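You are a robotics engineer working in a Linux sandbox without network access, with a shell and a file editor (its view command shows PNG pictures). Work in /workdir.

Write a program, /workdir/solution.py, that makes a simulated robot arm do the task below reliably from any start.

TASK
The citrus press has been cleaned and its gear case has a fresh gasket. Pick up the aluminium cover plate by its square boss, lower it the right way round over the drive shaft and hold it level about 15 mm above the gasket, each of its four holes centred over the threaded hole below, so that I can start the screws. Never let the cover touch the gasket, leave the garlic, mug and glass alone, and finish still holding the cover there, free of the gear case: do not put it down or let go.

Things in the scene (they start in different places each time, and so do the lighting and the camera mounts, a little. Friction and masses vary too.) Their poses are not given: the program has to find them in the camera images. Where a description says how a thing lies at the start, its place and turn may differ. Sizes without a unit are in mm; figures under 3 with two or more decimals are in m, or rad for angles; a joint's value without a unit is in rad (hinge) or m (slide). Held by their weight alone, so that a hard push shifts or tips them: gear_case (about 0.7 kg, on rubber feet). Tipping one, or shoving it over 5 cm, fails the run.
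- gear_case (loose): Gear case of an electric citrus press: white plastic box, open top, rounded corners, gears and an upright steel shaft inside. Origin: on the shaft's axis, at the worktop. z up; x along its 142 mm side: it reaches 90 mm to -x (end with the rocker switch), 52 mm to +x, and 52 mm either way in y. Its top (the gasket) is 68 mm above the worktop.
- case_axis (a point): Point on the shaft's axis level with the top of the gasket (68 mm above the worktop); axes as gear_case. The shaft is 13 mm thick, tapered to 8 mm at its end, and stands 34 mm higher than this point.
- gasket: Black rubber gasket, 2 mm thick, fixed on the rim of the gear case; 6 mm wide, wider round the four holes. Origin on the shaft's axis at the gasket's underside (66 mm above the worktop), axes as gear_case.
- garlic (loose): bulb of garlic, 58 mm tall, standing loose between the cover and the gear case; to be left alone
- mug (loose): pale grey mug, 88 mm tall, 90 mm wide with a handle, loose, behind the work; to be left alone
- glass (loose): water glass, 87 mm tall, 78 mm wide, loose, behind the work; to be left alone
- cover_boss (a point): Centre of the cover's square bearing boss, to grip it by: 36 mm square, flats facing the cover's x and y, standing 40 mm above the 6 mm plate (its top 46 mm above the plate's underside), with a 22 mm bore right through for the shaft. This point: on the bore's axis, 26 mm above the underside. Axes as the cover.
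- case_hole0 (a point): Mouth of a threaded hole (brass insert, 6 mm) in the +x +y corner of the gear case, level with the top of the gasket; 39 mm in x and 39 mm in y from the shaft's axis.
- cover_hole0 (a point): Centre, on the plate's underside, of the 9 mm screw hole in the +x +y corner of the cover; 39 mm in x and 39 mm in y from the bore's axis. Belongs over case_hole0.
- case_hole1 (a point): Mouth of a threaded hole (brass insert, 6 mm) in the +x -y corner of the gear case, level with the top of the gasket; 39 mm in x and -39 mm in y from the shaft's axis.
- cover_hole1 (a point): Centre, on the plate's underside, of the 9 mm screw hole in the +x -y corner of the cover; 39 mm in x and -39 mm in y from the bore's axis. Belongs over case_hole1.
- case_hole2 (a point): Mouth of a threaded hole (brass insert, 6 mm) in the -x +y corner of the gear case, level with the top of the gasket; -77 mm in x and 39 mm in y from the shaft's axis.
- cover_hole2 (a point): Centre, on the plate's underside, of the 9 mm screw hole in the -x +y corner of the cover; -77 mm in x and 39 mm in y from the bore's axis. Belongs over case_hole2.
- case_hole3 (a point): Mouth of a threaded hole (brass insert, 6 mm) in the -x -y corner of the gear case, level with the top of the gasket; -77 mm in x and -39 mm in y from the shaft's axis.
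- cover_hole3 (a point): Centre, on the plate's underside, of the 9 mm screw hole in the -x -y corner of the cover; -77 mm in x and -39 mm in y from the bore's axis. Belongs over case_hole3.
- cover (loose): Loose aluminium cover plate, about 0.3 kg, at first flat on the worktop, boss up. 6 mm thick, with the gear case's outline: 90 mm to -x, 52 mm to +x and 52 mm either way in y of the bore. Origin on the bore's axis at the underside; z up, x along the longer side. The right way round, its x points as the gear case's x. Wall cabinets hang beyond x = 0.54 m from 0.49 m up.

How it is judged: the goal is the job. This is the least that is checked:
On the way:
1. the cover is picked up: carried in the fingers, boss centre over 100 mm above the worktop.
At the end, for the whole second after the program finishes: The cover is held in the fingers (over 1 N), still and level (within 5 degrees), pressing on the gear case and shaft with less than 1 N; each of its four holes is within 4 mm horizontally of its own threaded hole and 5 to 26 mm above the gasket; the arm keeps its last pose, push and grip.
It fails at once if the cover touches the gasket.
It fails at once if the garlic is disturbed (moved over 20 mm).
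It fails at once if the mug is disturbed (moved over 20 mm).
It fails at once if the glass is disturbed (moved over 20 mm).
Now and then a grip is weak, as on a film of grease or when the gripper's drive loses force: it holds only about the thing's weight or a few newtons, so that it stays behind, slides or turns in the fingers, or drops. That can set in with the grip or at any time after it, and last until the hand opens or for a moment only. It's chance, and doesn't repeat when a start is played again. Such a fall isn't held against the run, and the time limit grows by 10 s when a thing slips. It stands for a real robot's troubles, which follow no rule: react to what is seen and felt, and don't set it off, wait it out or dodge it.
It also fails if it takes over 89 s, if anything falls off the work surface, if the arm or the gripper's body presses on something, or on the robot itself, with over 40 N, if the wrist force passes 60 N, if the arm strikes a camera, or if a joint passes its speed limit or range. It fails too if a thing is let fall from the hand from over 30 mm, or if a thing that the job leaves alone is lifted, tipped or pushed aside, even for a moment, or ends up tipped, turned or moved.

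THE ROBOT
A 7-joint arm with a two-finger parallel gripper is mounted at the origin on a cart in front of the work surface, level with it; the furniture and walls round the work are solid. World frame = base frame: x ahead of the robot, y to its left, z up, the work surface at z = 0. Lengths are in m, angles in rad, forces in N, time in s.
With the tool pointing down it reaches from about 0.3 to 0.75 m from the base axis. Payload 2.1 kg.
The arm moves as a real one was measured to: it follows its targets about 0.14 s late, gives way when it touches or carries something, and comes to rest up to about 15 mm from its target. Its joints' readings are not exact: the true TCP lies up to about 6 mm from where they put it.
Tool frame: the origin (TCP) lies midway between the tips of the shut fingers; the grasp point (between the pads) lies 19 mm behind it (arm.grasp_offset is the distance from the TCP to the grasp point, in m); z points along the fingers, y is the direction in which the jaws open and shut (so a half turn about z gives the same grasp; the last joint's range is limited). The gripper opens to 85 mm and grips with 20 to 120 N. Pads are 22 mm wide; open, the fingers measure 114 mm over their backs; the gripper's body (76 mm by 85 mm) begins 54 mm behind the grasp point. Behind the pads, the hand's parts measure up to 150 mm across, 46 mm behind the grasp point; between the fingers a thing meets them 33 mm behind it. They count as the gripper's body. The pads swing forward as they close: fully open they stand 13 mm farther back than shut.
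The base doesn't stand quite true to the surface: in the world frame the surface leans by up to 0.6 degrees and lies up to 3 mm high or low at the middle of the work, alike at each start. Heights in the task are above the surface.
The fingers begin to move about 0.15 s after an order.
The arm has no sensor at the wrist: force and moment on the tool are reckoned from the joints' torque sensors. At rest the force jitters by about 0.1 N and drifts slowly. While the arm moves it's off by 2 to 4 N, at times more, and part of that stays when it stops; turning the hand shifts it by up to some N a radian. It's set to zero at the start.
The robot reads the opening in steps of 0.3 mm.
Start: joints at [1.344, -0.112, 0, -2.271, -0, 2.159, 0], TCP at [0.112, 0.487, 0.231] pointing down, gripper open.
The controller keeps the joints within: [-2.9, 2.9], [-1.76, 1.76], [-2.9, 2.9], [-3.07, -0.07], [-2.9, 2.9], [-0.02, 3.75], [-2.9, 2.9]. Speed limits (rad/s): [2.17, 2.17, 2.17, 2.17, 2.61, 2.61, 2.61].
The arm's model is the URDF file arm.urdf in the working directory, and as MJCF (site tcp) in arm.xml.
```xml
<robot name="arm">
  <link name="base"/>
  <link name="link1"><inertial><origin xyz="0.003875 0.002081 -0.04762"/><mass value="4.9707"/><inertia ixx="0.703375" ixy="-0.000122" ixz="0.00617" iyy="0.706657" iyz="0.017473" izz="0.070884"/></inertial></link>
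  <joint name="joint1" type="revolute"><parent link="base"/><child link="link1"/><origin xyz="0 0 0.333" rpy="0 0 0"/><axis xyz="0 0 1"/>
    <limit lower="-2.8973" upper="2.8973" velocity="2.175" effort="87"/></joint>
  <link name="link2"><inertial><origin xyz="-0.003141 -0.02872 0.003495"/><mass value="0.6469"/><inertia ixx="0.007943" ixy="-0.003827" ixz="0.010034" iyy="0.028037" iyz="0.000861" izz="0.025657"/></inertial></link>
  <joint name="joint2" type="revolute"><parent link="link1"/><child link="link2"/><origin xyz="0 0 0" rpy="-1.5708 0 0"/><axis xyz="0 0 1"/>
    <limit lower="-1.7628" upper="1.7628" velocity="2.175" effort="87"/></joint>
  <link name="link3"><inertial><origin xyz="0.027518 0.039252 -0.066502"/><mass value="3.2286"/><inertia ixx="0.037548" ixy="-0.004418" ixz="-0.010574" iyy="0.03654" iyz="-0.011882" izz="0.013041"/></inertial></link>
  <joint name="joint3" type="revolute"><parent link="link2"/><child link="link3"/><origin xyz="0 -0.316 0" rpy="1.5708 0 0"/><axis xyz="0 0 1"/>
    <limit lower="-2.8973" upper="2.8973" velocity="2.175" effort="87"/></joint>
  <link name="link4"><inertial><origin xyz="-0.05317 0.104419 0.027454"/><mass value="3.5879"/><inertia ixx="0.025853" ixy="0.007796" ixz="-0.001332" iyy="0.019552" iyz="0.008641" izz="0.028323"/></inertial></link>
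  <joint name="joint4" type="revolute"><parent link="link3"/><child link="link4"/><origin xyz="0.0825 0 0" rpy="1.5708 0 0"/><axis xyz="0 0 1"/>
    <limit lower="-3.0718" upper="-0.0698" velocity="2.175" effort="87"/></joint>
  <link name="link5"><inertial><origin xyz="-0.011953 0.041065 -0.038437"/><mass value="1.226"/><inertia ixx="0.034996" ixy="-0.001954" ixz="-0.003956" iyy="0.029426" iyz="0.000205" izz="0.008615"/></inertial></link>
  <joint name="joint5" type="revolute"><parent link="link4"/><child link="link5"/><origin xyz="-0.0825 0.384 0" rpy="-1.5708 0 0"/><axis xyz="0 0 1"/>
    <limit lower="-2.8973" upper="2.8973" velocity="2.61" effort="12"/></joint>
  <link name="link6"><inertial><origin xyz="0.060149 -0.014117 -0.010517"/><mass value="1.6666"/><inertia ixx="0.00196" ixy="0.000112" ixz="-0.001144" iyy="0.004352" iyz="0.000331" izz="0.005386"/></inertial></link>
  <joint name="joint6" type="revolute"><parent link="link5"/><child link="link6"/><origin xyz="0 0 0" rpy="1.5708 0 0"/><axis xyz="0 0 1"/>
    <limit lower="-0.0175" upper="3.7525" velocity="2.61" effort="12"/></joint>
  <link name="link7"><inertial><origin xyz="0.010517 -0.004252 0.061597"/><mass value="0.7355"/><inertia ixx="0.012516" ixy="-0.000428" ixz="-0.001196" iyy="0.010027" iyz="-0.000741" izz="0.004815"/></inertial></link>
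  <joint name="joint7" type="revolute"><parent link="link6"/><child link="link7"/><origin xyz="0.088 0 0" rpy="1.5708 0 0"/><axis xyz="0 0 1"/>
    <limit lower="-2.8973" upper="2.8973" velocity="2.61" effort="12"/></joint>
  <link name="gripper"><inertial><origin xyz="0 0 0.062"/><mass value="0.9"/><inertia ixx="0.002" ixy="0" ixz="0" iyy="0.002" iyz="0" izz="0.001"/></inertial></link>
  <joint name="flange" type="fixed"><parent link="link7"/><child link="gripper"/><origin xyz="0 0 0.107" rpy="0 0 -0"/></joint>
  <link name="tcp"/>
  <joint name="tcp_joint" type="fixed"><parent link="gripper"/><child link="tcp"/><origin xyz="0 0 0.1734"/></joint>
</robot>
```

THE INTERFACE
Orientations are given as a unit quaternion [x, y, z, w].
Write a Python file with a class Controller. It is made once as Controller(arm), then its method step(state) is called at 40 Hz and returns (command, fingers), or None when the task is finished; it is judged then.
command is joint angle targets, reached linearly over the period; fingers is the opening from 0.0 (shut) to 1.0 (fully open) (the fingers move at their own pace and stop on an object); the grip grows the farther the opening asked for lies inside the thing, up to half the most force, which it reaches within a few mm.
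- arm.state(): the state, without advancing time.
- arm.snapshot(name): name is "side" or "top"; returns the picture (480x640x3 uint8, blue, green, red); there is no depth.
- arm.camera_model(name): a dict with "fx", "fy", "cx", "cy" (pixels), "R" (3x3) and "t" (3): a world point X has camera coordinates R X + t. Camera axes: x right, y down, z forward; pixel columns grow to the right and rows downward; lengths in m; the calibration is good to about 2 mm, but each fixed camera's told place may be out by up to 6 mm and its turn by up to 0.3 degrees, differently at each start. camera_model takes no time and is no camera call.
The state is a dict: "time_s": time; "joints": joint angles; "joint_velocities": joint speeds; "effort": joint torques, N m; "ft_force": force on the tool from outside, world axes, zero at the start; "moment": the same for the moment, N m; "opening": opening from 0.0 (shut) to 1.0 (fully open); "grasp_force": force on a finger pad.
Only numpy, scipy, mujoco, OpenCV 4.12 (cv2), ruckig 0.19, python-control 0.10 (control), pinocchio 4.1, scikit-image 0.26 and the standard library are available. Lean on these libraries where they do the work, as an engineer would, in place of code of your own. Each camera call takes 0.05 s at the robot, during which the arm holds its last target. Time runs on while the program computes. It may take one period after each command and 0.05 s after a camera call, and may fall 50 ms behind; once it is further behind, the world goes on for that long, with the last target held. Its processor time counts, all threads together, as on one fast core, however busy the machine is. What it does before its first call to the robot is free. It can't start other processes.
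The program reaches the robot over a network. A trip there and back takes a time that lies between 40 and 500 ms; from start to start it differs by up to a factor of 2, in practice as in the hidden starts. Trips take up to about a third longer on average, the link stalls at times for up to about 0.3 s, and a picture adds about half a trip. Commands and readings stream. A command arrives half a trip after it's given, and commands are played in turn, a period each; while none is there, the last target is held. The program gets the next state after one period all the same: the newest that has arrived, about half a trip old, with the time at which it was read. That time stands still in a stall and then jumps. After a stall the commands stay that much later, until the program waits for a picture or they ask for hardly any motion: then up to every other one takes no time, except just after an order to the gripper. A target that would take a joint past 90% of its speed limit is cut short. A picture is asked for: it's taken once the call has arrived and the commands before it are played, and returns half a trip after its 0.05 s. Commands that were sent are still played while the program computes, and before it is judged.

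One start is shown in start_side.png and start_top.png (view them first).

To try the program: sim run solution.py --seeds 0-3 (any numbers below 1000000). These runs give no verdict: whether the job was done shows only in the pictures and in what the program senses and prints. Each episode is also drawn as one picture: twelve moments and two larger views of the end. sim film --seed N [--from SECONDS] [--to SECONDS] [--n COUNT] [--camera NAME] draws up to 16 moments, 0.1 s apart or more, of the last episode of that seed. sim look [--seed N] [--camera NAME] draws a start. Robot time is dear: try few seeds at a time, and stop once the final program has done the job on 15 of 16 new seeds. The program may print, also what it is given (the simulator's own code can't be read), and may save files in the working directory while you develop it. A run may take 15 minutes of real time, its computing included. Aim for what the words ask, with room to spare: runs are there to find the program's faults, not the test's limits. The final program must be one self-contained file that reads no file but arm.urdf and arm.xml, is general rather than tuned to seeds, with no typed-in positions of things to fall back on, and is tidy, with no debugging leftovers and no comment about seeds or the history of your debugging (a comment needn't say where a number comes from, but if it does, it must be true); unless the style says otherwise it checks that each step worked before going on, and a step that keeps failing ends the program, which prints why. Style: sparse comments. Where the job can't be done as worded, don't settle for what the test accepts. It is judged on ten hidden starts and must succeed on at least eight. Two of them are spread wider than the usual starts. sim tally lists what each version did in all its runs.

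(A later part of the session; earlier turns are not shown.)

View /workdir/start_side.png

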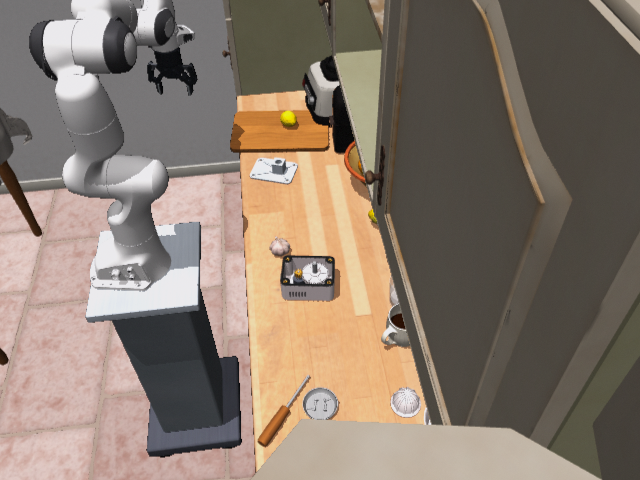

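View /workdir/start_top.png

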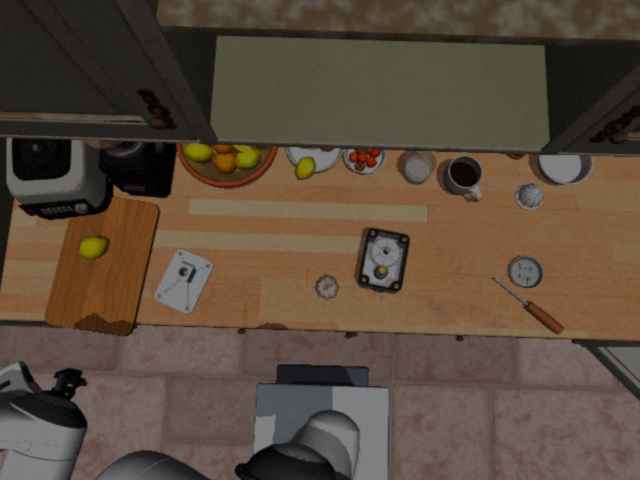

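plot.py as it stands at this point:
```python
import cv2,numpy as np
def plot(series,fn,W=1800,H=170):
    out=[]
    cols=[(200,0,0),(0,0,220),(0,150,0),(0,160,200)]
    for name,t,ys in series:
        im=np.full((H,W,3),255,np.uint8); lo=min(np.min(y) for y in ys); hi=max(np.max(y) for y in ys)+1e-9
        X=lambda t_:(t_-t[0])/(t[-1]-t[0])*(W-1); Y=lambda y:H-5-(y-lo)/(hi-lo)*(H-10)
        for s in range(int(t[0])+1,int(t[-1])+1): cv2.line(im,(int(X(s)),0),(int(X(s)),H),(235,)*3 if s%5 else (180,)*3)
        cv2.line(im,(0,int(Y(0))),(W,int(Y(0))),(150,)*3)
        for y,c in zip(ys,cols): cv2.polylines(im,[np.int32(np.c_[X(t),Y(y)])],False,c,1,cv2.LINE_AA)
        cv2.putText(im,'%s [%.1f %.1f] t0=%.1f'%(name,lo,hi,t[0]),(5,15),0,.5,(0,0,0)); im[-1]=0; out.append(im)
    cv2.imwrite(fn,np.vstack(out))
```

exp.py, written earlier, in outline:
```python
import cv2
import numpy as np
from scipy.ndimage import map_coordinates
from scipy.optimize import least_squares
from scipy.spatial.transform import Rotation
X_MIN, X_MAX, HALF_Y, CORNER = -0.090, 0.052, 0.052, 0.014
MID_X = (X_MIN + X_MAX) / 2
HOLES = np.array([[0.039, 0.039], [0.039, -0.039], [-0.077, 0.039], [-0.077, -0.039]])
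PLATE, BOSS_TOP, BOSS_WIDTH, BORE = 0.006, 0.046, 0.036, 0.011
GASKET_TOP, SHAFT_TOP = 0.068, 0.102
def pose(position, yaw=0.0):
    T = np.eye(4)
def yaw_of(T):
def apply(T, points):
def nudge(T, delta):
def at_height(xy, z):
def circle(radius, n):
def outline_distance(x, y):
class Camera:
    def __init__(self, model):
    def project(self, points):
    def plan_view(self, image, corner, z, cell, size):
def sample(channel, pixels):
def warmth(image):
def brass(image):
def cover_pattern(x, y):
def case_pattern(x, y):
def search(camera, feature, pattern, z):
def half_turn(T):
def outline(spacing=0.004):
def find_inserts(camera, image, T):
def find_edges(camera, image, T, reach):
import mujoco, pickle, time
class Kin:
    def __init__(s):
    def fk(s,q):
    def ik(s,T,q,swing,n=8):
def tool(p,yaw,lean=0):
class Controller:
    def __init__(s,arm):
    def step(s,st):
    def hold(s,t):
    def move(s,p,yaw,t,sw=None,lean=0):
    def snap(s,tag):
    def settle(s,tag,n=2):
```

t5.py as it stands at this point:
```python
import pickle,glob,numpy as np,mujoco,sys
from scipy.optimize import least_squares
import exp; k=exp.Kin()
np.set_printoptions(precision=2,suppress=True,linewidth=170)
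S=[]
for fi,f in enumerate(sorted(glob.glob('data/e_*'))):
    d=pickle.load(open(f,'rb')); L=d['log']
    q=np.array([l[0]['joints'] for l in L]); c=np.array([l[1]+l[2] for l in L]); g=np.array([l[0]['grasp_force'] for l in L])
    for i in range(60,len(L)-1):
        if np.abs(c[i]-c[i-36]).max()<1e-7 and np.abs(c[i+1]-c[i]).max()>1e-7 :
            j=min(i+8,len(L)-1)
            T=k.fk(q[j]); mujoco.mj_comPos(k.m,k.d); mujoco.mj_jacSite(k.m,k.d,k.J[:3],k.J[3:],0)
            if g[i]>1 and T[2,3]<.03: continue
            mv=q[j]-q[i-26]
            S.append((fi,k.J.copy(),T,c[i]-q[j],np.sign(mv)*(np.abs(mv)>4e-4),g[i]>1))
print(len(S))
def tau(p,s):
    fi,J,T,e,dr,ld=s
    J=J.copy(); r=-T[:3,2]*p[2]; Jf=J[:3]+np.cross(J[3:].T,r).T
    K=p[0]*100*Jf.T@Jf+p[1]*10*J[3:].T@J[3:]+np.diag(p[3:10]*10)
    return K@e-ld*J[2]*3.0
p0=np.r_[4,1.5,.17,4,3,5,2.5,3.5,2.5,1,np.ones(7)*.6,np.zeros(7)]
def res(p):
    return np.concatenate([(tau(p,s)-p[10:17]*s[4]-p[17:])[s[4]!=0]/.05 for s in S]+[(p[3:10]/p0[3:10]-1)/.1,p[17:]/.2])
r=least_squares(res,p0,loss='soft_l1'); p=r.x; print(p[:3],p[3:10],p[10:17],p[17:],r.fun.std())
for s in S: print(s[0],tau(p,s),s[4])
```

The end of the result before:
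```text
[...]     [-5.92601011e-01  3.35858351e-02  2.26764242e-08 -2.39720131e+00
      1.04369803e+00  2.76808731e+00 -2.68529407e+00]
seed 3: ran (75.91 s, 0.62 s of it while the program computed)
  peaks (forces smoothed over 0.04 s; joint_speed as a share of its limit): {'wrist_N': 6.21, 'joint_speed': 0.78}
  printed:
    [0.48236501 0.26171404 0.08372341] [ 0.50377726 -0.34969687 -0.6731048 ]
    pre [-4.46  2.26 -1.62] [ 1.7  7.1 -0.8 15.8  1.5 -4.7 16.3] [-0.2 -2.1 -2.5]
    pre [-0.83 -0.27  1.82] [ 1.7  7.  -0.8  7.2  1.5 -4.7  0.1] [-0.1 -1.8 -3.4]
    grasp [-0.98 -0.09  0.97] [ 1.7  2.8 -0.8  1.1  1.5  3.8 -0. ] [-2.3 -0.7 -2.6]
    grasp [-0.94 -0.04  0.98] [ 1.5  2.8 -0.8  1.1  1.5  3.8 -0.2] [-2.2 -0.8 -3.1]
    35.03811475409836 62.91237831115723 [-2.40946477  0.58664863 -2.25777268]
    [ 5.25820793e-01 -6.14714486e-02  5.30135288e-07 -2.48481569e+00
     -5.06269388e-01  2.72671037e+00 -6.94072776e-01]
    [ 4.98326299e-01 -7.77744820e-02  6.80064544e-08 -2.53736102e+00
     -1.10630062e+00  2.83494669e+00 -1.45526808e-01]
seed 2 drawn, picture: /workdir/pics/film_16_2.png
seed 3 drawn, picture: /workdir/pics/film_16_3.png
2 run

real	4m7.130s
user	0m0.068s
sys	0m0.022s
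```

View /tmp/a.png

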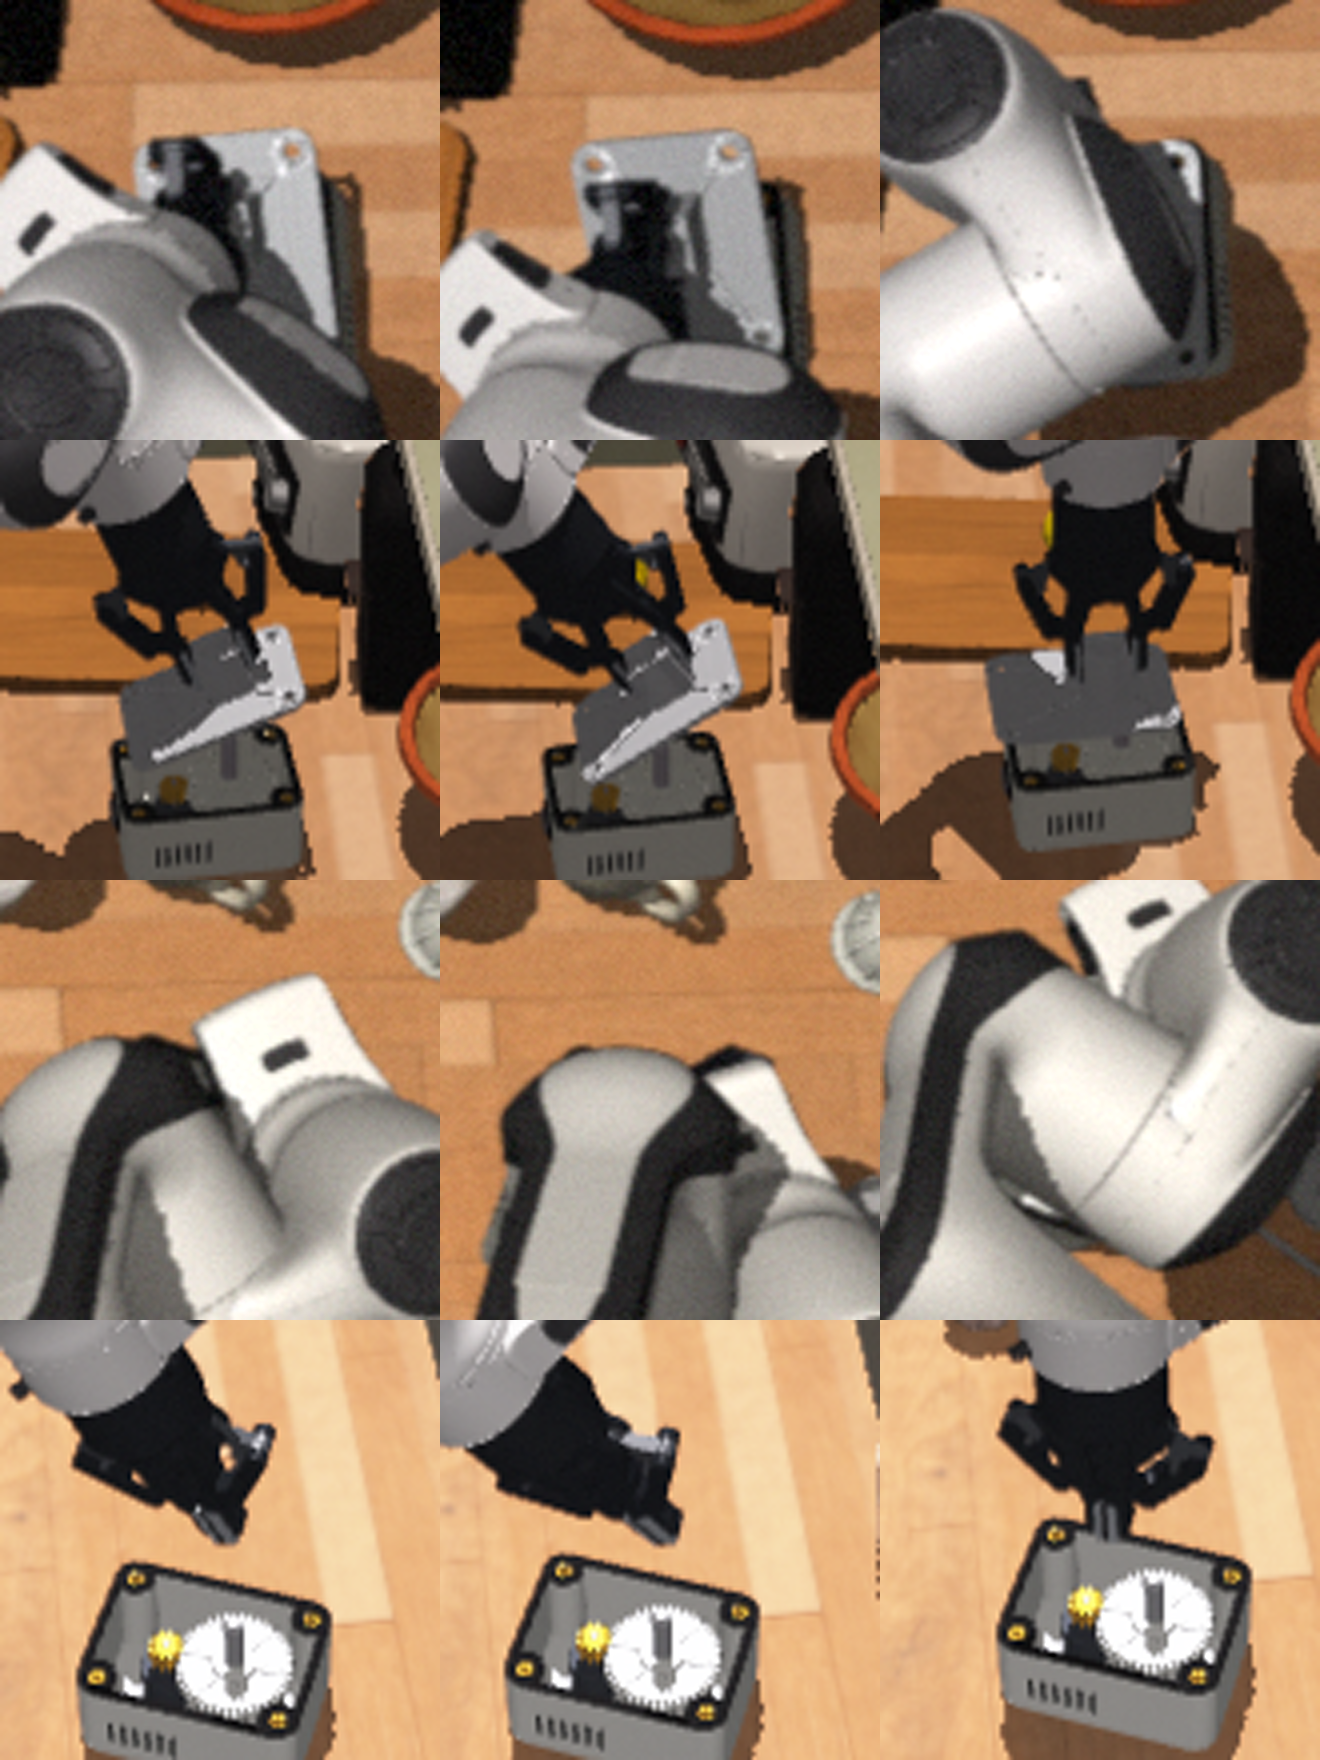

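```bash
cd /workdir; cat > t5.py <<'E'
import pickle,glob,numpy as np,mujoco,sys
from scipy.optimize import least_squares
from plot import plot
import exp; k=exp.Kin()
np.set_printoptions(precision=2,suppress=True,linewidth=170)
S=[]
for fi,f in enumerate(sorted(glob.glob('data/e_*'))):
    d=pickle.load(open(f,'rb')); L=d['log']
    q=np.array([l[0]['joints'] for l in L]); c=np.array([l[1]+l[2] for l in L]); g=np.array([l[0]['grasp_force'] for l in L])
    if g[-1]<30 or L[-1][0]['opening']<.3:
        M=L[380:720]; i=np.array([l[0]['time_s'] for l in M])
        plot([('F',i,list(np.array([l[0]['ft_force'] for l in M]).T)),('grip',i,[g[380:720],np.array([l[0]['opening']*85 for l in M])]),('z',i,[np.array([k.fk(l[0]['joints'])[2,3]*1e3 for l in M])])],'/tmp/b.png',H=250)
    i0=[l[3] for l in L].index('id')
    for n in range(1,24):
        i=i0+68*(n+1)-1; j=i
        T=k.fk(q[j]); mujoco.mj_comPos(k.m,k.d); mujoco.mj_jacSite(k.m,k.d,k.J[:3],k.J[3:],0)
        mv=q[j]-q[j-68]
        S.append((fi,k.J.copy(),T,c[i]-q[j],np.sign(mv)*(np.abs(mv)>4e-3),L[i][0]['opening']>.3))
def tau(p,s):
    fi,J,T,e,dr,ld=s
    J=J.copy(); r=-T[:3,2]*p[2]; Jf=J[:3]+np.cross(J[3:].T,r).T
    K=p[0]*100*Jf.T@Jf+p[1]*10*J[3:].T@J[3:]+np.diag(p[3:10]*10)
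    return K@e-ld*J[2]*3.0
p0=np.r_[4,1.5,.17,4,3,5,2.5,3.5,2.5,1,np.ones(14)*.6,np.zeros(14)]
def res(p):
    return np.concatenate([((tau(p,s)-p[10+7*s[0]:17+7*s[0]]*s[4]-p[24+7*s[0]:31+7*s[0]])/p[10:17]*10)[s[4]!=0] for s in S]+[(p[3:10]/p0[3:10]-1)/.1])
r=least_squares(res,p0,loss='soft_l1'); p=r.x; print(p[:3],p[3:10],'\n',p[10:].reshape(4,7),r.fun.std())
for s in S[::3]: print(s[0],tau(p,s),s[4],s[3]*1e3)
E
python t5.py; sim film --seed 2 --from 13 --to 19 --n 12
```

View /tmp/b.png

```text
[5.15 1.34 0.2 ] [ 4.15 -1.26  5.   -0.11  3.33  2.6   0.92] 
 [[      11.87        0.57  2068495.87        0.43        0.8         0.34        0.35]
 [       0.25        0.43       -0.19        0.32        0.8         0.33        0.33]
 [       9.66       -1.17 -1598708.75        1.          0.05        0.07        0.03]
 [      -0.72       -0.95       -0.32        0.71        0.04        0.05        0.03]] 5.243425416175051
0 [-0.25 -1.18 -0.11  1.02 -0.74 -0.16 -0.33] [ 1.  1.  1. -1. -1. -1. -1.] [ -2.87 -21.73   0.37   2.91 -14.07 -17.48 -11.16]
0 [-1.24 -1.94  0.83  0.89  0.86  0.41  0.38] [-1. -1.  1.  0.  1.  1.  1.] [-22.59 -42.18  22.5  -21.85  16.21   4.83  11.34]
0 [-1.22 -1.67  0.81  0.59  0.87 -0.21 -0.33] [-1. -1.  1. -1.  1. -1. -1.] [-24.26 -42.2   20.86 -17.66  22.41 -11.43 -24.29]
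0 [-0.27 -1.68 -0.31  0.59  0.84 -0.31 -0.33] [ 1. -1.  1. -1.  1. -1. -1.] [ -2.33 -46.19  -1.6  -18.56  21.95 -14.64 -23.41]
0 [-0.2  -0.9  -0.29  1.49  0.84 -0.27 -0.33] [ 1. -0.  1.  0.  1. -1. -0.] [ -1.    -1.04  -1.84  26.42  21.71 -25.36 -23.93]
0 [-0.05 -0.73 -0.1   0.7   0.86  0.38  0.33] [ 1.  1.  1. -1.  1.  1.  1.] [  1.01 -18.33   0.07  -1.18  17.52   1.8    9.64]
0 [-1.3  -1.51  0.78  1.16  0.86 -0.33 -0.33] [-1. -1.  1.  1.  1. -1. -1.] [-26.03 -26.44  21.03   3.11  22.78 -22.09 -24.01]
0 [ 1.18 -0.51 -0.13  0.56  0.83  0.39  0.38] [ 1.  1. -1. -1.  1.  1.  1.] [ 17.45 -14.32 -11.66   0.92  15.37   3.37  14.66]
1 [-0.25 -0.61  0.43  0.44 -0.77 -0.27  0.38] [-1.  1. -1. -1. -1. -1.  1.] [ -6.    -5.77   8.19   1.58 -19.66 -11.08  23.83]
1 [ 0.48 -0.37 -0.83  1.05 -0.77  0.38 -0.31] [ 1. -0. -1.  1. -1.  1. -1.] [ 13.56  13.72 -15.    18.79 -15.2    0.22  -9.35]
1 [-2.07 -0.47  0.02  1.06  0.85 -0.31 -0.33] [-1.  1.  1.  1.  1. -1. -1.] [-27.49  15.26  19.02  26.8   22.03 -21.18 -26.16]
1 [-0.24 -0.41  0.41  0.36 -0.78  0.39  0.38] [-1.  1. -1. -1. -1.  1.  1.] [ -5.84  -4.38   7.79  -4.06 -20.37   9.03  24.53]
1 [-0.85 -0.92 -0.79  0.69 -0.76  0.37  0.26] [ 1.  1.  1. -1. -1.  1.  1.] [ -2.41  -9.07  -0.87  -4.94 -18.38   6.09  15.33]
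1 [-0.35 -0.24  0.34  1.03  0.83  0.4   0.37] [-1.  0. -1.  1.  1.  1.  1.] [-7.23 16.42  8.15 20.79 15.94  0.67 12.06]
1 [-0.91 -1.41 -0.83  0.28  0.83 -0.31  0.24] [ 1. -1.  1. -1.  1. -1.  1.] [ -4.1  -32.33  -1.11 -22.07  17.82  -7.31   1.96]
1 [ 0.52 -0.52 -0.84  1.16 -0.77 -0.26 -0.32] [ 1.  1. -1.  1. -1. -1. -1.] [ 14.65  15.83 -15.29  28.37 -15.27 -20.18 -10.02]
picture: /workdir/pics/part_0_2.png
```

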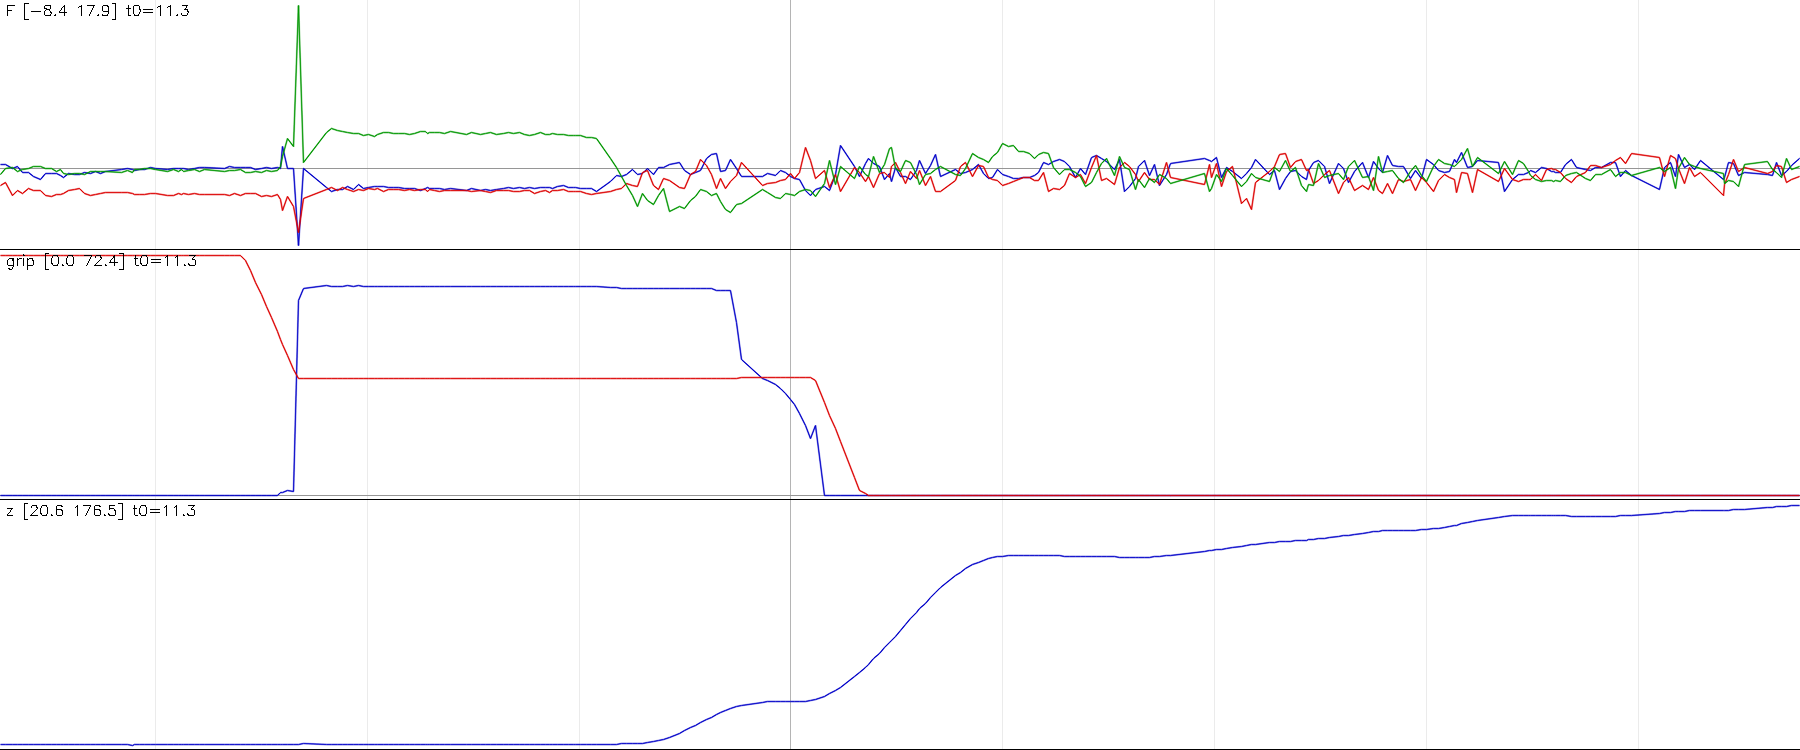

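```bash
cd /workdir; python - <<'E'
exec(open('t5.py').read().split('def tau')[0])
def KK(p,s):
    fi,J,T,e,dr,ld=s
    r=-T[:3,2]*p[2]; Jf=J[:3]+np.cross(J[3:].T,r).T
    return p[0]*100*Jf.T@Jf+p[1]*10*J[3:].T@J[3:]+np.diag(p[3:10]*10)
p0=np.r_[4,1.5,.17,4,3,5,2.5,3.5,2.5,1,np.ones(14)*.6,np.zeros(14)]
A=[s for s in S if np.all(s[4]!=0)]; print(len(A))
def res(p):
    return np.concatenate([1e3*(np.linalg.solve(KK(p,s),p[10+7*s[0]:17+7*s[0]]*s[4]+p[24+7*s[0]:31+7*s[0]]+s[5]*s[1][2]*3.)-s[3]) for s in A]+[(p[3:10]/p0[3:10]-1)/.05])
r=least_squares(res,p0,loss='soft_l1'); p=r.x; print(p[:3],p[3:10],'\n',p[10:].reshape(4,7),r.fun.std())
for s in S[::2]: print(s[0],KK(p,s)@s[3]-s[5]*s[1][2]*3,s[4],s[3]*1e3)
E
```

View /workdir/pics/part_0_2.png

```text
34
[4.2  1.2  0.17] [ 0.9  -0.53  0.7   0.19  3.45  2.55  0.92] 
 [[ 0.18  0.53  0.11  0.36  0.82  0.31  0.36]
 [ 0.18  0.48  0.11  0.37  0.83  0.3   0.33]
 [ 0.1  -0.68  0.17  0.48  0.05 -0.06  0.02]
 [-0.57 -0.8  -0.5   0.58  0.02  0.    0.01]] 3.131080265504142
0 [-0.16 -0.78 -0.13  0.62 -0.74 -0.24 -0.31] [ 1.  1.  1. -1. -1. -1. -1.] [ -2.87 -21.73   0.37   2.91 -14.07 -17.48 -11.16]
0 [ 0.36 -0.38  0.47  1.04 -0.75 -0.34  0.37] [-1.  1. -1.  1. -1. -1.  1.] [ -3.71   1.89   9.31  28.45 -19.81 -25.53  27.54]
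0 [-0.18 -0.35 -0.17  1.02 -0.75 -0.34 -0.31] [ 1.  1.  1.  1. -1. -1. -1.] [ -1.82   3.24  -0.66  29.33 -14.03 -25.43 -10.83]
0 [-0.3  -1.21  0.05  0.15  0.88 -0.33 -0.32] [-1. -1.  1. -1.  1. -1. -1.] [-24.26 -42.2   20.86 -17.66  22.41 -11.43 -24.29]
0 [-0.4  -0.58 -0.05  0.47  0.88 -0.26 -0.31] [-1.  1.  1. -1.  1. -1. -0.] [-25.7  -17.    21.39   6.13  22.86 -15.17 -24.96]
0 [ 0.29 -0.26  0.43  1.06 -0.71  0.34 -0.23] [-1.  1. -1.  1. -1.  1. -1.] [ -6.34   3.92   9.    23.67 -13.94  -5.27  -4.47]
0 [-0.04 -0.51 -0.08  1.08  0.85 -0.34 -0.32] [ 1. -0.  1.  0.  1. -1. -0.] [ -1.    -1.04  -1.84  26.42  21.71 -25.36 -23.93]
0 [ 0.33 -0.63  0.46  1.    0.88 -0.33 -0.23] [-1. -0. -1.  1.  1. -1. -1.] [ -8.7   -5.55  10.5   21.93  21.73 -23.69 -16.72]
0 [-0.37 -0.97  0.02  0.61 -0.73 -0.35 -0.3 ] [-1. -1.  1.  1. -1. -1. -1.] [-24.42 -24.7   21.21   2.69 -12.65 -18.6  -11.3 ]
0 [-0.33 -1.06  0.01  0.7   0.88 -0.42 -0.32] [-1. -1.  1.  1.  1. -1. -1.] [-26.03 -26.44  21.03   3.11  22.78 -22.09 -24.01]
0 [ 0.22 -1.41  0.39  0.33 -0.73  0.29 -0.26] [-1. -0. -1.  0. -1.  1. -1.] [ -7.95 -44.87  10.01 -23.64 -14.96   6.62  -6.49]
0 [-0.36 -1.09 -0.02  0.69  0.88 -0.34 -0.32] [-1. -1.  1.  1.  1. -1. -1.] [-25.04 -24.78  20.49   3.    23.28 -18.32 -24.49]
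1 [-0.15 -0.51 -0.02  0.35 -0.79 -0.29  0.36] [-1.  1. -1. -1. -1. -1.  1.] [ -6.    -5.77   8.19   1.58 -19.66 -11.08  23.83]
1 [-0.83 -1.25 -0.46  0.2   0.83  0.31  0.34] [-1. -1.  1. -1.  1.  1.  1.] [-25.54 -32.46  20.78 -27.94  17.36  12.09   8.37]
1 [-0.38 -1.38 -0.23  0.2   0.85 -0.37 -0.27] [-1. -0. -1. -1.  1. -1. -1.] [-12.25 -32.69   7.24 -21.75  20.77  -8.26 -21.2 ]
1 [-0.9  -0.36 -0.52  0.96  0.85 -0.31 -0.32] [-1.  1.  1.  1.  1. -1. -1.] [-27.49  15.26  19.02  26.8   22.03 -21.18 -26.16]
1 [-0.67 -1.43 -0.67  0.24  0.84 -0.3  -0.31] [ 1. -1.  1. -1.  1. -1. -0.] [ -4.69 -30.35  -3.1  -22.66  21.48  -5.99 -24.95]
1 [-0.64 -1.15 -0.64  0.74  0.85 -0.29 -0.32] [ 1. -1.  1.  1.  1. -1. -1.] [ -4.85 -11.25  -2.89   0.7   21.86 -14.04 -26.05]
1 [-0.72 -0.78 -0.71  0.56 -0.79  0.34  0.25] [ 1.  1.  1. -1. -1.  1.  1.] [ -2.41  -9.07  -0.87  -4.94 -18.38   6.09  15.33]
1 [-0.79 -1.19 -0.44  0.19  0.85  0.31 -0.32] [-1. -1.  1. -1.  1.  1. -1.] [-27.41 -31.65  19.12 -27.16  22.64  12.34 -26.78]
1 [-0.15 -0.68 -0.03  0.5  -0.75  0.34 -0.2 ] [-1.  1. -1. -1. -1.  1. -1.] [ -7.65  -8.59   6.55  -4.92 -15.25   6.43  -4.82]
1 [-0.59 -1.22 -0.59  0.09  0.82 -0.37  0.22] [ 1. -1.  1. -1.  1. -1.  1.] [ -4.1  -32.33  -1.11 -22.07  17.82  -7.31   1.96]
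1 [-0.89 -1.18 -0.52  0.87 -0.79  0.29  0.36] [-1. -1.  1.  1. -1.  1.  1.] [-24.01 -11.53  20.57  -3.36 -19.37   1.92  21.62]
```

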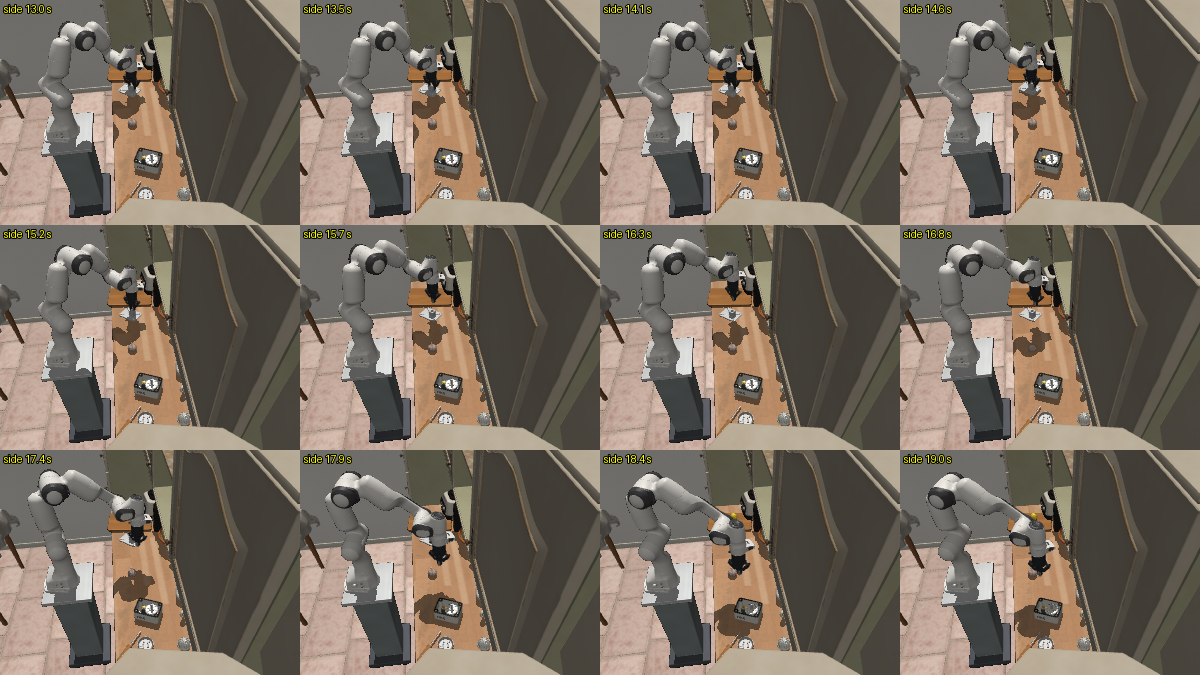

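```bash
cd /workdir; python - <<'E'
exec(open('t5.py').read().split('def tau')[0])
def KK(p,s):
    fi,J,T,e,dr,ld=s
    r=-T[:3,2]*p[2]; Jf=J[:3]+np.cross(J[3:].T,r).T
    return p[0]*100*Jf.T@Jf+p[1]*10*J[3:].T@J[3:]+np.diag(np.array([4,3,5,2.5,3.5,2.5,1])*10)
p0=np.r_[4,1.5,.17,4,3,5,2.5,3.5,2.5,1,np.ones(14)*.6,np.zeros(14)]
A=[s for s in S if np.all(s[4]!=0)]; print(len(A))
def res(p):
    return np.concatenate([1e3*(np.linalg.solve(KK(p,s),p[10+7*s[0]:17+7*s[0]]*s[4]+p[24+7*s[0]:31+7*s[0]]+s[5]*s[1][2]*3.)-s[3]) for s in A])
r=least_squares(res,p0,loss='cauchy'); p=r.x; print(p[:3],'\n',p[10:].reshape(4,7),r.fun.std(),np.median(np.abs(r.fun)))
for s in S[::2]: print(s[0],KK(p,s)@s[3]-s[5]*s[1][2]*3,s[4])
E
```

```text
34
[6.44 1.59 0.2 ] 
 [[ 1.13  1.87  0.52  1.01  0.87  0.37  0.42]
 [ 1.12  1.8   0.54  1.01  0.88  0.35  0.41]
 [ 0.1  -2.75  0.48  1.54  0.05  0.18  0.02]
 [-0.75 -1.42 -0.4   0.74  0.04  0.03  0.02]] 3.82403071836806 0.7702814809231184
0 [-0.28 -2.83 -0.15  1.64 -0.81 -0.02 -0.39] [ 1.  1.  1. -1. -1. -1. -1.]
0 [ 0.62 -1.26  1.25  2.86 -0.8  -0.11  0.43] [-1.  1. -1.  1. -1. -1.  1.]
0 [-0.27 -1.17 -0.23  2.84 -0.82 -0.1  -0.38] [ 1.  1.  1.  1. -1. -1. -1.]
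0 [-1.26 -4.4   0.73  0.61  0.93 -0.11 -0.37] [-1. -1.  1. -1.  1. -1. -1.]
0 [-1.44 -2.35  0.62  1.55  0.93 -0.04 -0.36] [-1.  1.  1. -1.  1. -1. -0.]
0 [ 0.34 -0.92  1.09  2.69 -0.79  0.58 -0.29] [-1.  1. -1.  1. -1.  1. -1.]
0 [-0.26 -1.53 -0.36  2.88  0.9  -0.09 -0.37] [ 1. -0.  1.  0.  1. -1. -0.]
0 [ 0.13 -1.9   0.99  2.69  0.91 -0.08 -0.26] [-1. -0. -1.  1.  1. -1. -1.]
0 [-1.13 -3.27  0.92  1.73 -0.81 -0.11 -0.38] [-1. -1.  1.  1. -1. -1. -1.]
0 [-1.33 -3.45  0.69  1.85  0.92 -0.19 -0.37] [-1. -1.  1.  1.  1. -1. -1.]
0 [ 0.19 -4.79  1.06  0.69 -0.81  0.54 -0.32] [-1. -0. -1.  0. -1.  1. -1.]
0 [-1.37 -3.45  0.61  1.87  0.93 -0.08 -0.37] [-1. -1.  1.  1.  1. -1. -1.]
1 [-0.22 -1.03  0.46  0.6  -0.82 -0.25  0.43] [-1.  1. -1. -1. -1. -1.  1.]
1 [-1.98 -3.28  0.06 -0.28  0.92  0.37  0.43] [-1. -1.  1. -1.  1.  1.  1.]
1 [-1.08 -3.51 -0.25 -0.05  0.91 -0.32 -0.31] [-1. -0. -1. -1.  1. -1. -1.]
1 [-2.28  0.12 -0.23  2.03  0.91 -0.23 -0.37] [-1.  1.  1.  1.  1. -1. -1.]
1 [-1.35 -3.5  -1.35 -0.01  0.9  -0.24 -0.35] [ 1. -1.  1. -1.  1. -1. -0.]
1 [-1.29 -2.23 -1.29  1.2   0.91 -0.2  -0.37] [ 1. -1.  1.  1.  1. -1. -1.]
1 [-1.01 -1.56 -0.96  0.72 -0.82  0.41  0.3 ] [ 1.  1.  1. -1. -1.  1.  1.]
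1 [-2.08 -3.17 -0.08 -0.27  0.91  0.38 -0.37] [-1. -1.  1. -1.  1.  1. -1.]
1 [-0.36 -1.38  0.28  0.61 -0.81  0.41 -0.25] [-1.  1. -1. -1. -1.  1. -1.]
1 [-1.08 -3.25 -1.02 -0.22  0.9  -0.32  0.29] [ 1. -1.  1. -1.  1. -1.  1.]
1 [-1.77 -2.26  0.22  1.22 -0.82  0.4   0.43] [-1. -1.  1.  1. -1.  1.  1.]
```

```bash
cd /workdir; cat > t6.py <<'E'
from exp import *
import glob
k=Kin()
# body index, a, b, radius
CAPS=[(3,(0.0825,-.06,0),(0.0825,.06,0),.06),(3,(0,0,-.12),(0,0,-.3),.065),(4,(0,0,0),(-.0825,.12,0),.07),(5,(0,0,-.28),(0,0.01,-.18),.062),(5,(0,.03,-.18),(0,.085,-.08),.045),(5,(0,.095,-.08),(0,.095,0),.042),
 (5,(0,-.015,0),(0,.085,0),.055),(6,(0,0,0),(.088,.02,0),.05),(6,(.088,.05,0),(.088,-.08,0),.052),(7,(.03,.03,.08),(.045,.045,.08),.04),
 (8,(0,0,0),(0,0,.07),.045),(8,(0,-.05,.085),(0,.05,.085),.024),(8,(0,.058,.11),(0,.03,.15),.018),(8,(0,-.058,.11),(0,-.03,.15),.018),(8,(0,.02,.15),(0,-.02,.15),.022),(8,(0,.02,.165),(0,-.02,.165),.022)]
def hidden(q,eye,P):
    k.fk(q); h=np.zeros(len(P),bool); u=P-eye; u/=np.linalg.norm(u,axis=1,keepdims=True)
    for b,a,c,r in CAPS:
        R=k.d.xmat[b].reshape(3,3); S=k.d.xpos[b]+np.linspace(a,c,8)@R.T-eye
        h|=((S**2).sum(1)-(u@S.T)**2<r*r).any(1)
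    return h
if __name__=='__main__':
  rows=[]
  for f in sorted(glob.glob('data/e_*'))+sorted(glob.glob('old/e_*'))[1:]:
    d=pickle.load(open(f,'rb'))
    for n in ('top','side')[:1+('data' in f)]:
        c=Camera(d['cams'][n]); r=[]
        for tag,ims,st in d['pics'][1:4]:
            u,v=c.project(k.fk(st['joints'])[:3,3]).astype(int)
            g=np.stack(np.meshgrid(np.arange(u-75,u+75),np.arange(v-65,v+55)),-1).reshape(-1,2)
            P=c.centre+np.c_[g,np.ones(len(g))]@np.linalg.inv(c.K@c.R).T
            h=cv2.resize(np.uint8(hidden(st['joints'],c.centre,P).reshape(120,150)),None,fx=3,fy=3)
            im=cv2.resize(ims[n][v-65:v+55,u-75:u+75],None,fx=3,fy=3,interpolation=cv2.INTER_CUBIC)
            cv2.drawContours(im,cv2.findContours(h,cv2.RETR_LIST,1)[0],-1,(0,255,0)); r.append(im)
        rows.append(np.hstack(r))
  cv2.imwrite('/tmp/a.png',np.vstack(rows))
E
python t6.py
```

View /tmp/a.png

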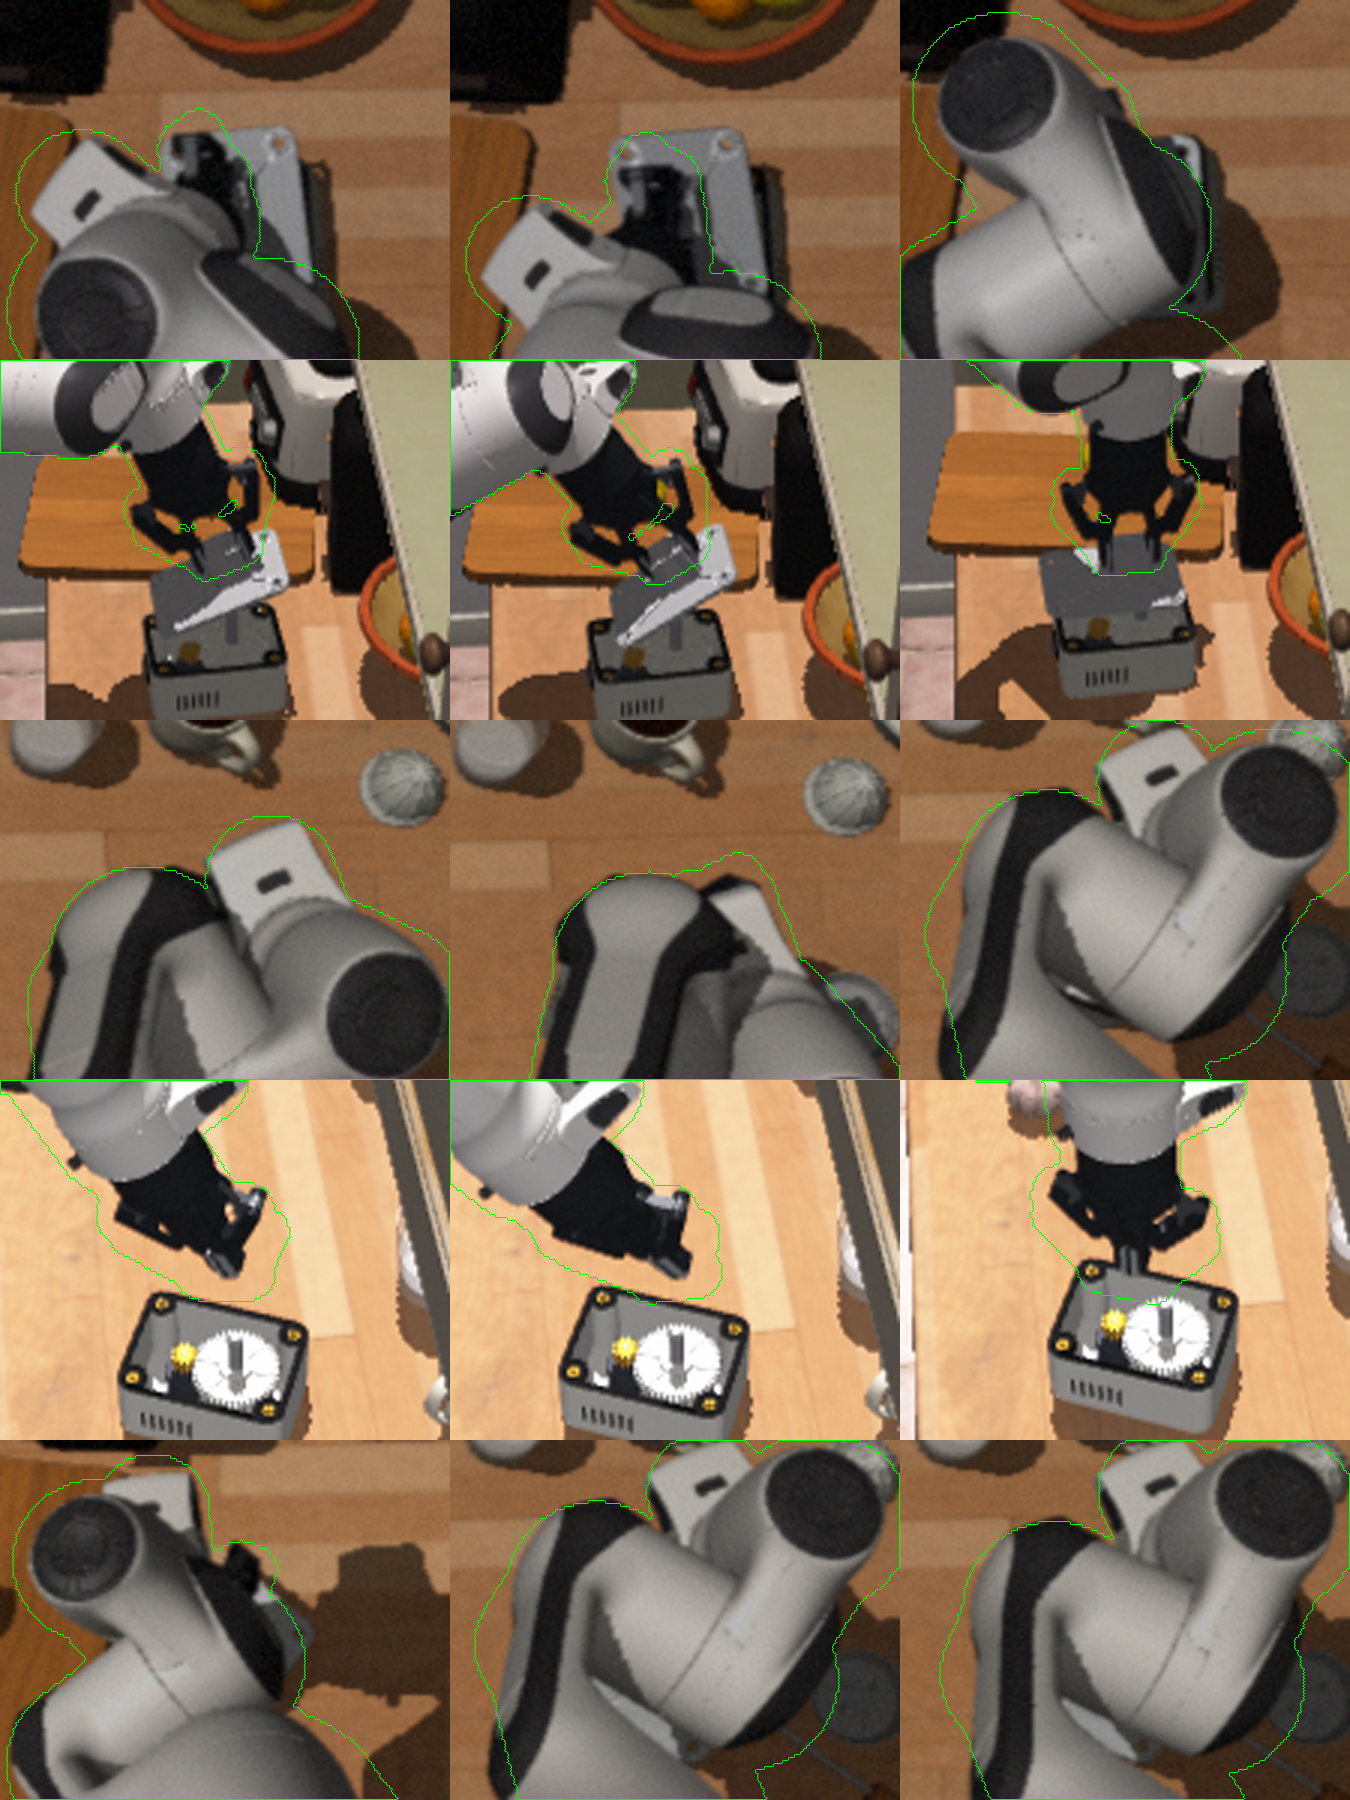

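```bash
cd /workdir; cat > t7.py <<'E'
from t6 import *
np.set_printoptions(precision=2,suppress=True,linewidth=170)
xy,_=outline(); P=at_height(xy,.006); top=np.array([.23,.01,1.365]); side=np.array([.38,-1.18,1.295])
q0=np.array([1.344, -0.112, 0, -2.271, -0, 2.159, 0])
for y in (-.3,-.15,0,.12,.28):
  for th in (20,30):
    o=[]
    for ph in range(45,300,30):
        x=.49; yaw=0; off=np.pi/2
        q=np.array([np.arctan2(y,x),.1,0,-2.3,0,2.4,np.arctan2(y,x)-off])
        for u in np.linspace(0,1,5):
            C=pose([x,y,.14],yaw); a=np.radians(ph); C=nudge(C,np.r_[0,0,0,u*np.radians(th)*np.array([-np.sin(a),np.cos(a),0])])
            q=k.ik(C@tool([0,0,.019],off),q,0)
        W=apply(C,P); o.append('%3d:%3d/%3d'%(ph,(~hidden(q,top,W)).sum(),(~hidden(q,side,W)).sum()))
    print('%5.2f'%y,th,' '.join(o))
E
python t7.py
```

```text
-0.30 20  45: 32/ 84  75: 51/ 86 105: 35/ 85 135: 15/ 82 165:  6/ 78 195:  0/ 70 225: 30/ 64 255: 46/ 69 285: 41/ 72
-0.30 30  45: 51/ 86  75: 66/ 89 105: 48/ 89 135: 51/ 85 165: 35/ 79 195: 36/ 72 225: 67/ 62 255: 76/ 64 285: 57/ 74
-0.15 20  45: 39/ 85  75: 55/ 87 105: 45/ 86 135: 40/ 84 165: 13/ 79 195: 11/ 74 225:  0/ 67 255:  3/ 69 285: 21/ 72
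-0.15 30  45: 50/ 87  75: 73/ 90 105: 57/ 89 135: 45/ 87 165: 45/ 82 195: 24/ 75 225: 52/ 62 255: 65/ 68 285: 61/ 78
 0.00 20  45: 43/ 87  75: 58/ 89 105: 55/ 88 135: 41/ 86 165: 41/ 82 195: 19/ 76 225: 10/ 70 255:  0/ 70 285:  0/ 72
 0.00 30  45: 46/ 88  75: 68/ 90 105: 69/ 90 135: 50/ 89 165: 61/ 83 195: 37/ 77 225: 21/ 65 255: 46/ 68 285: 51/ 74
 0.12 20  45: 43/ 88  75: 53/ 89 105: 66/ 89 135: 47/ 87 165: 39/ 83 195: 16/ 78 225: 12/ 72 255:  7/ 71 285:  0/ 73
 0.12 30  45: 42/ 89  75: 65/ 91 105: 72/ 90 135: 59/ 89 165: 50/ 84 195: 39/ 78 225: 23/ 67 255:  4/ 68 285: 30/ 74
 0.28 20  45: 37/ 89  75: 50/ 89 105: 66/ 89 135: 60/ 88 165: 38/ 85 195: 34/ 79 225: 15/ 73 255: 10/ 72 285:  0/ 73
 0.28 30  45: 35/ 90  75: 58/ 91 105: 76/ 91 135: 71/ 89 165: 49/ 87 195: 49/ 80 225: 26/ 70 255: 11/ 69 285:  9/ 73
```

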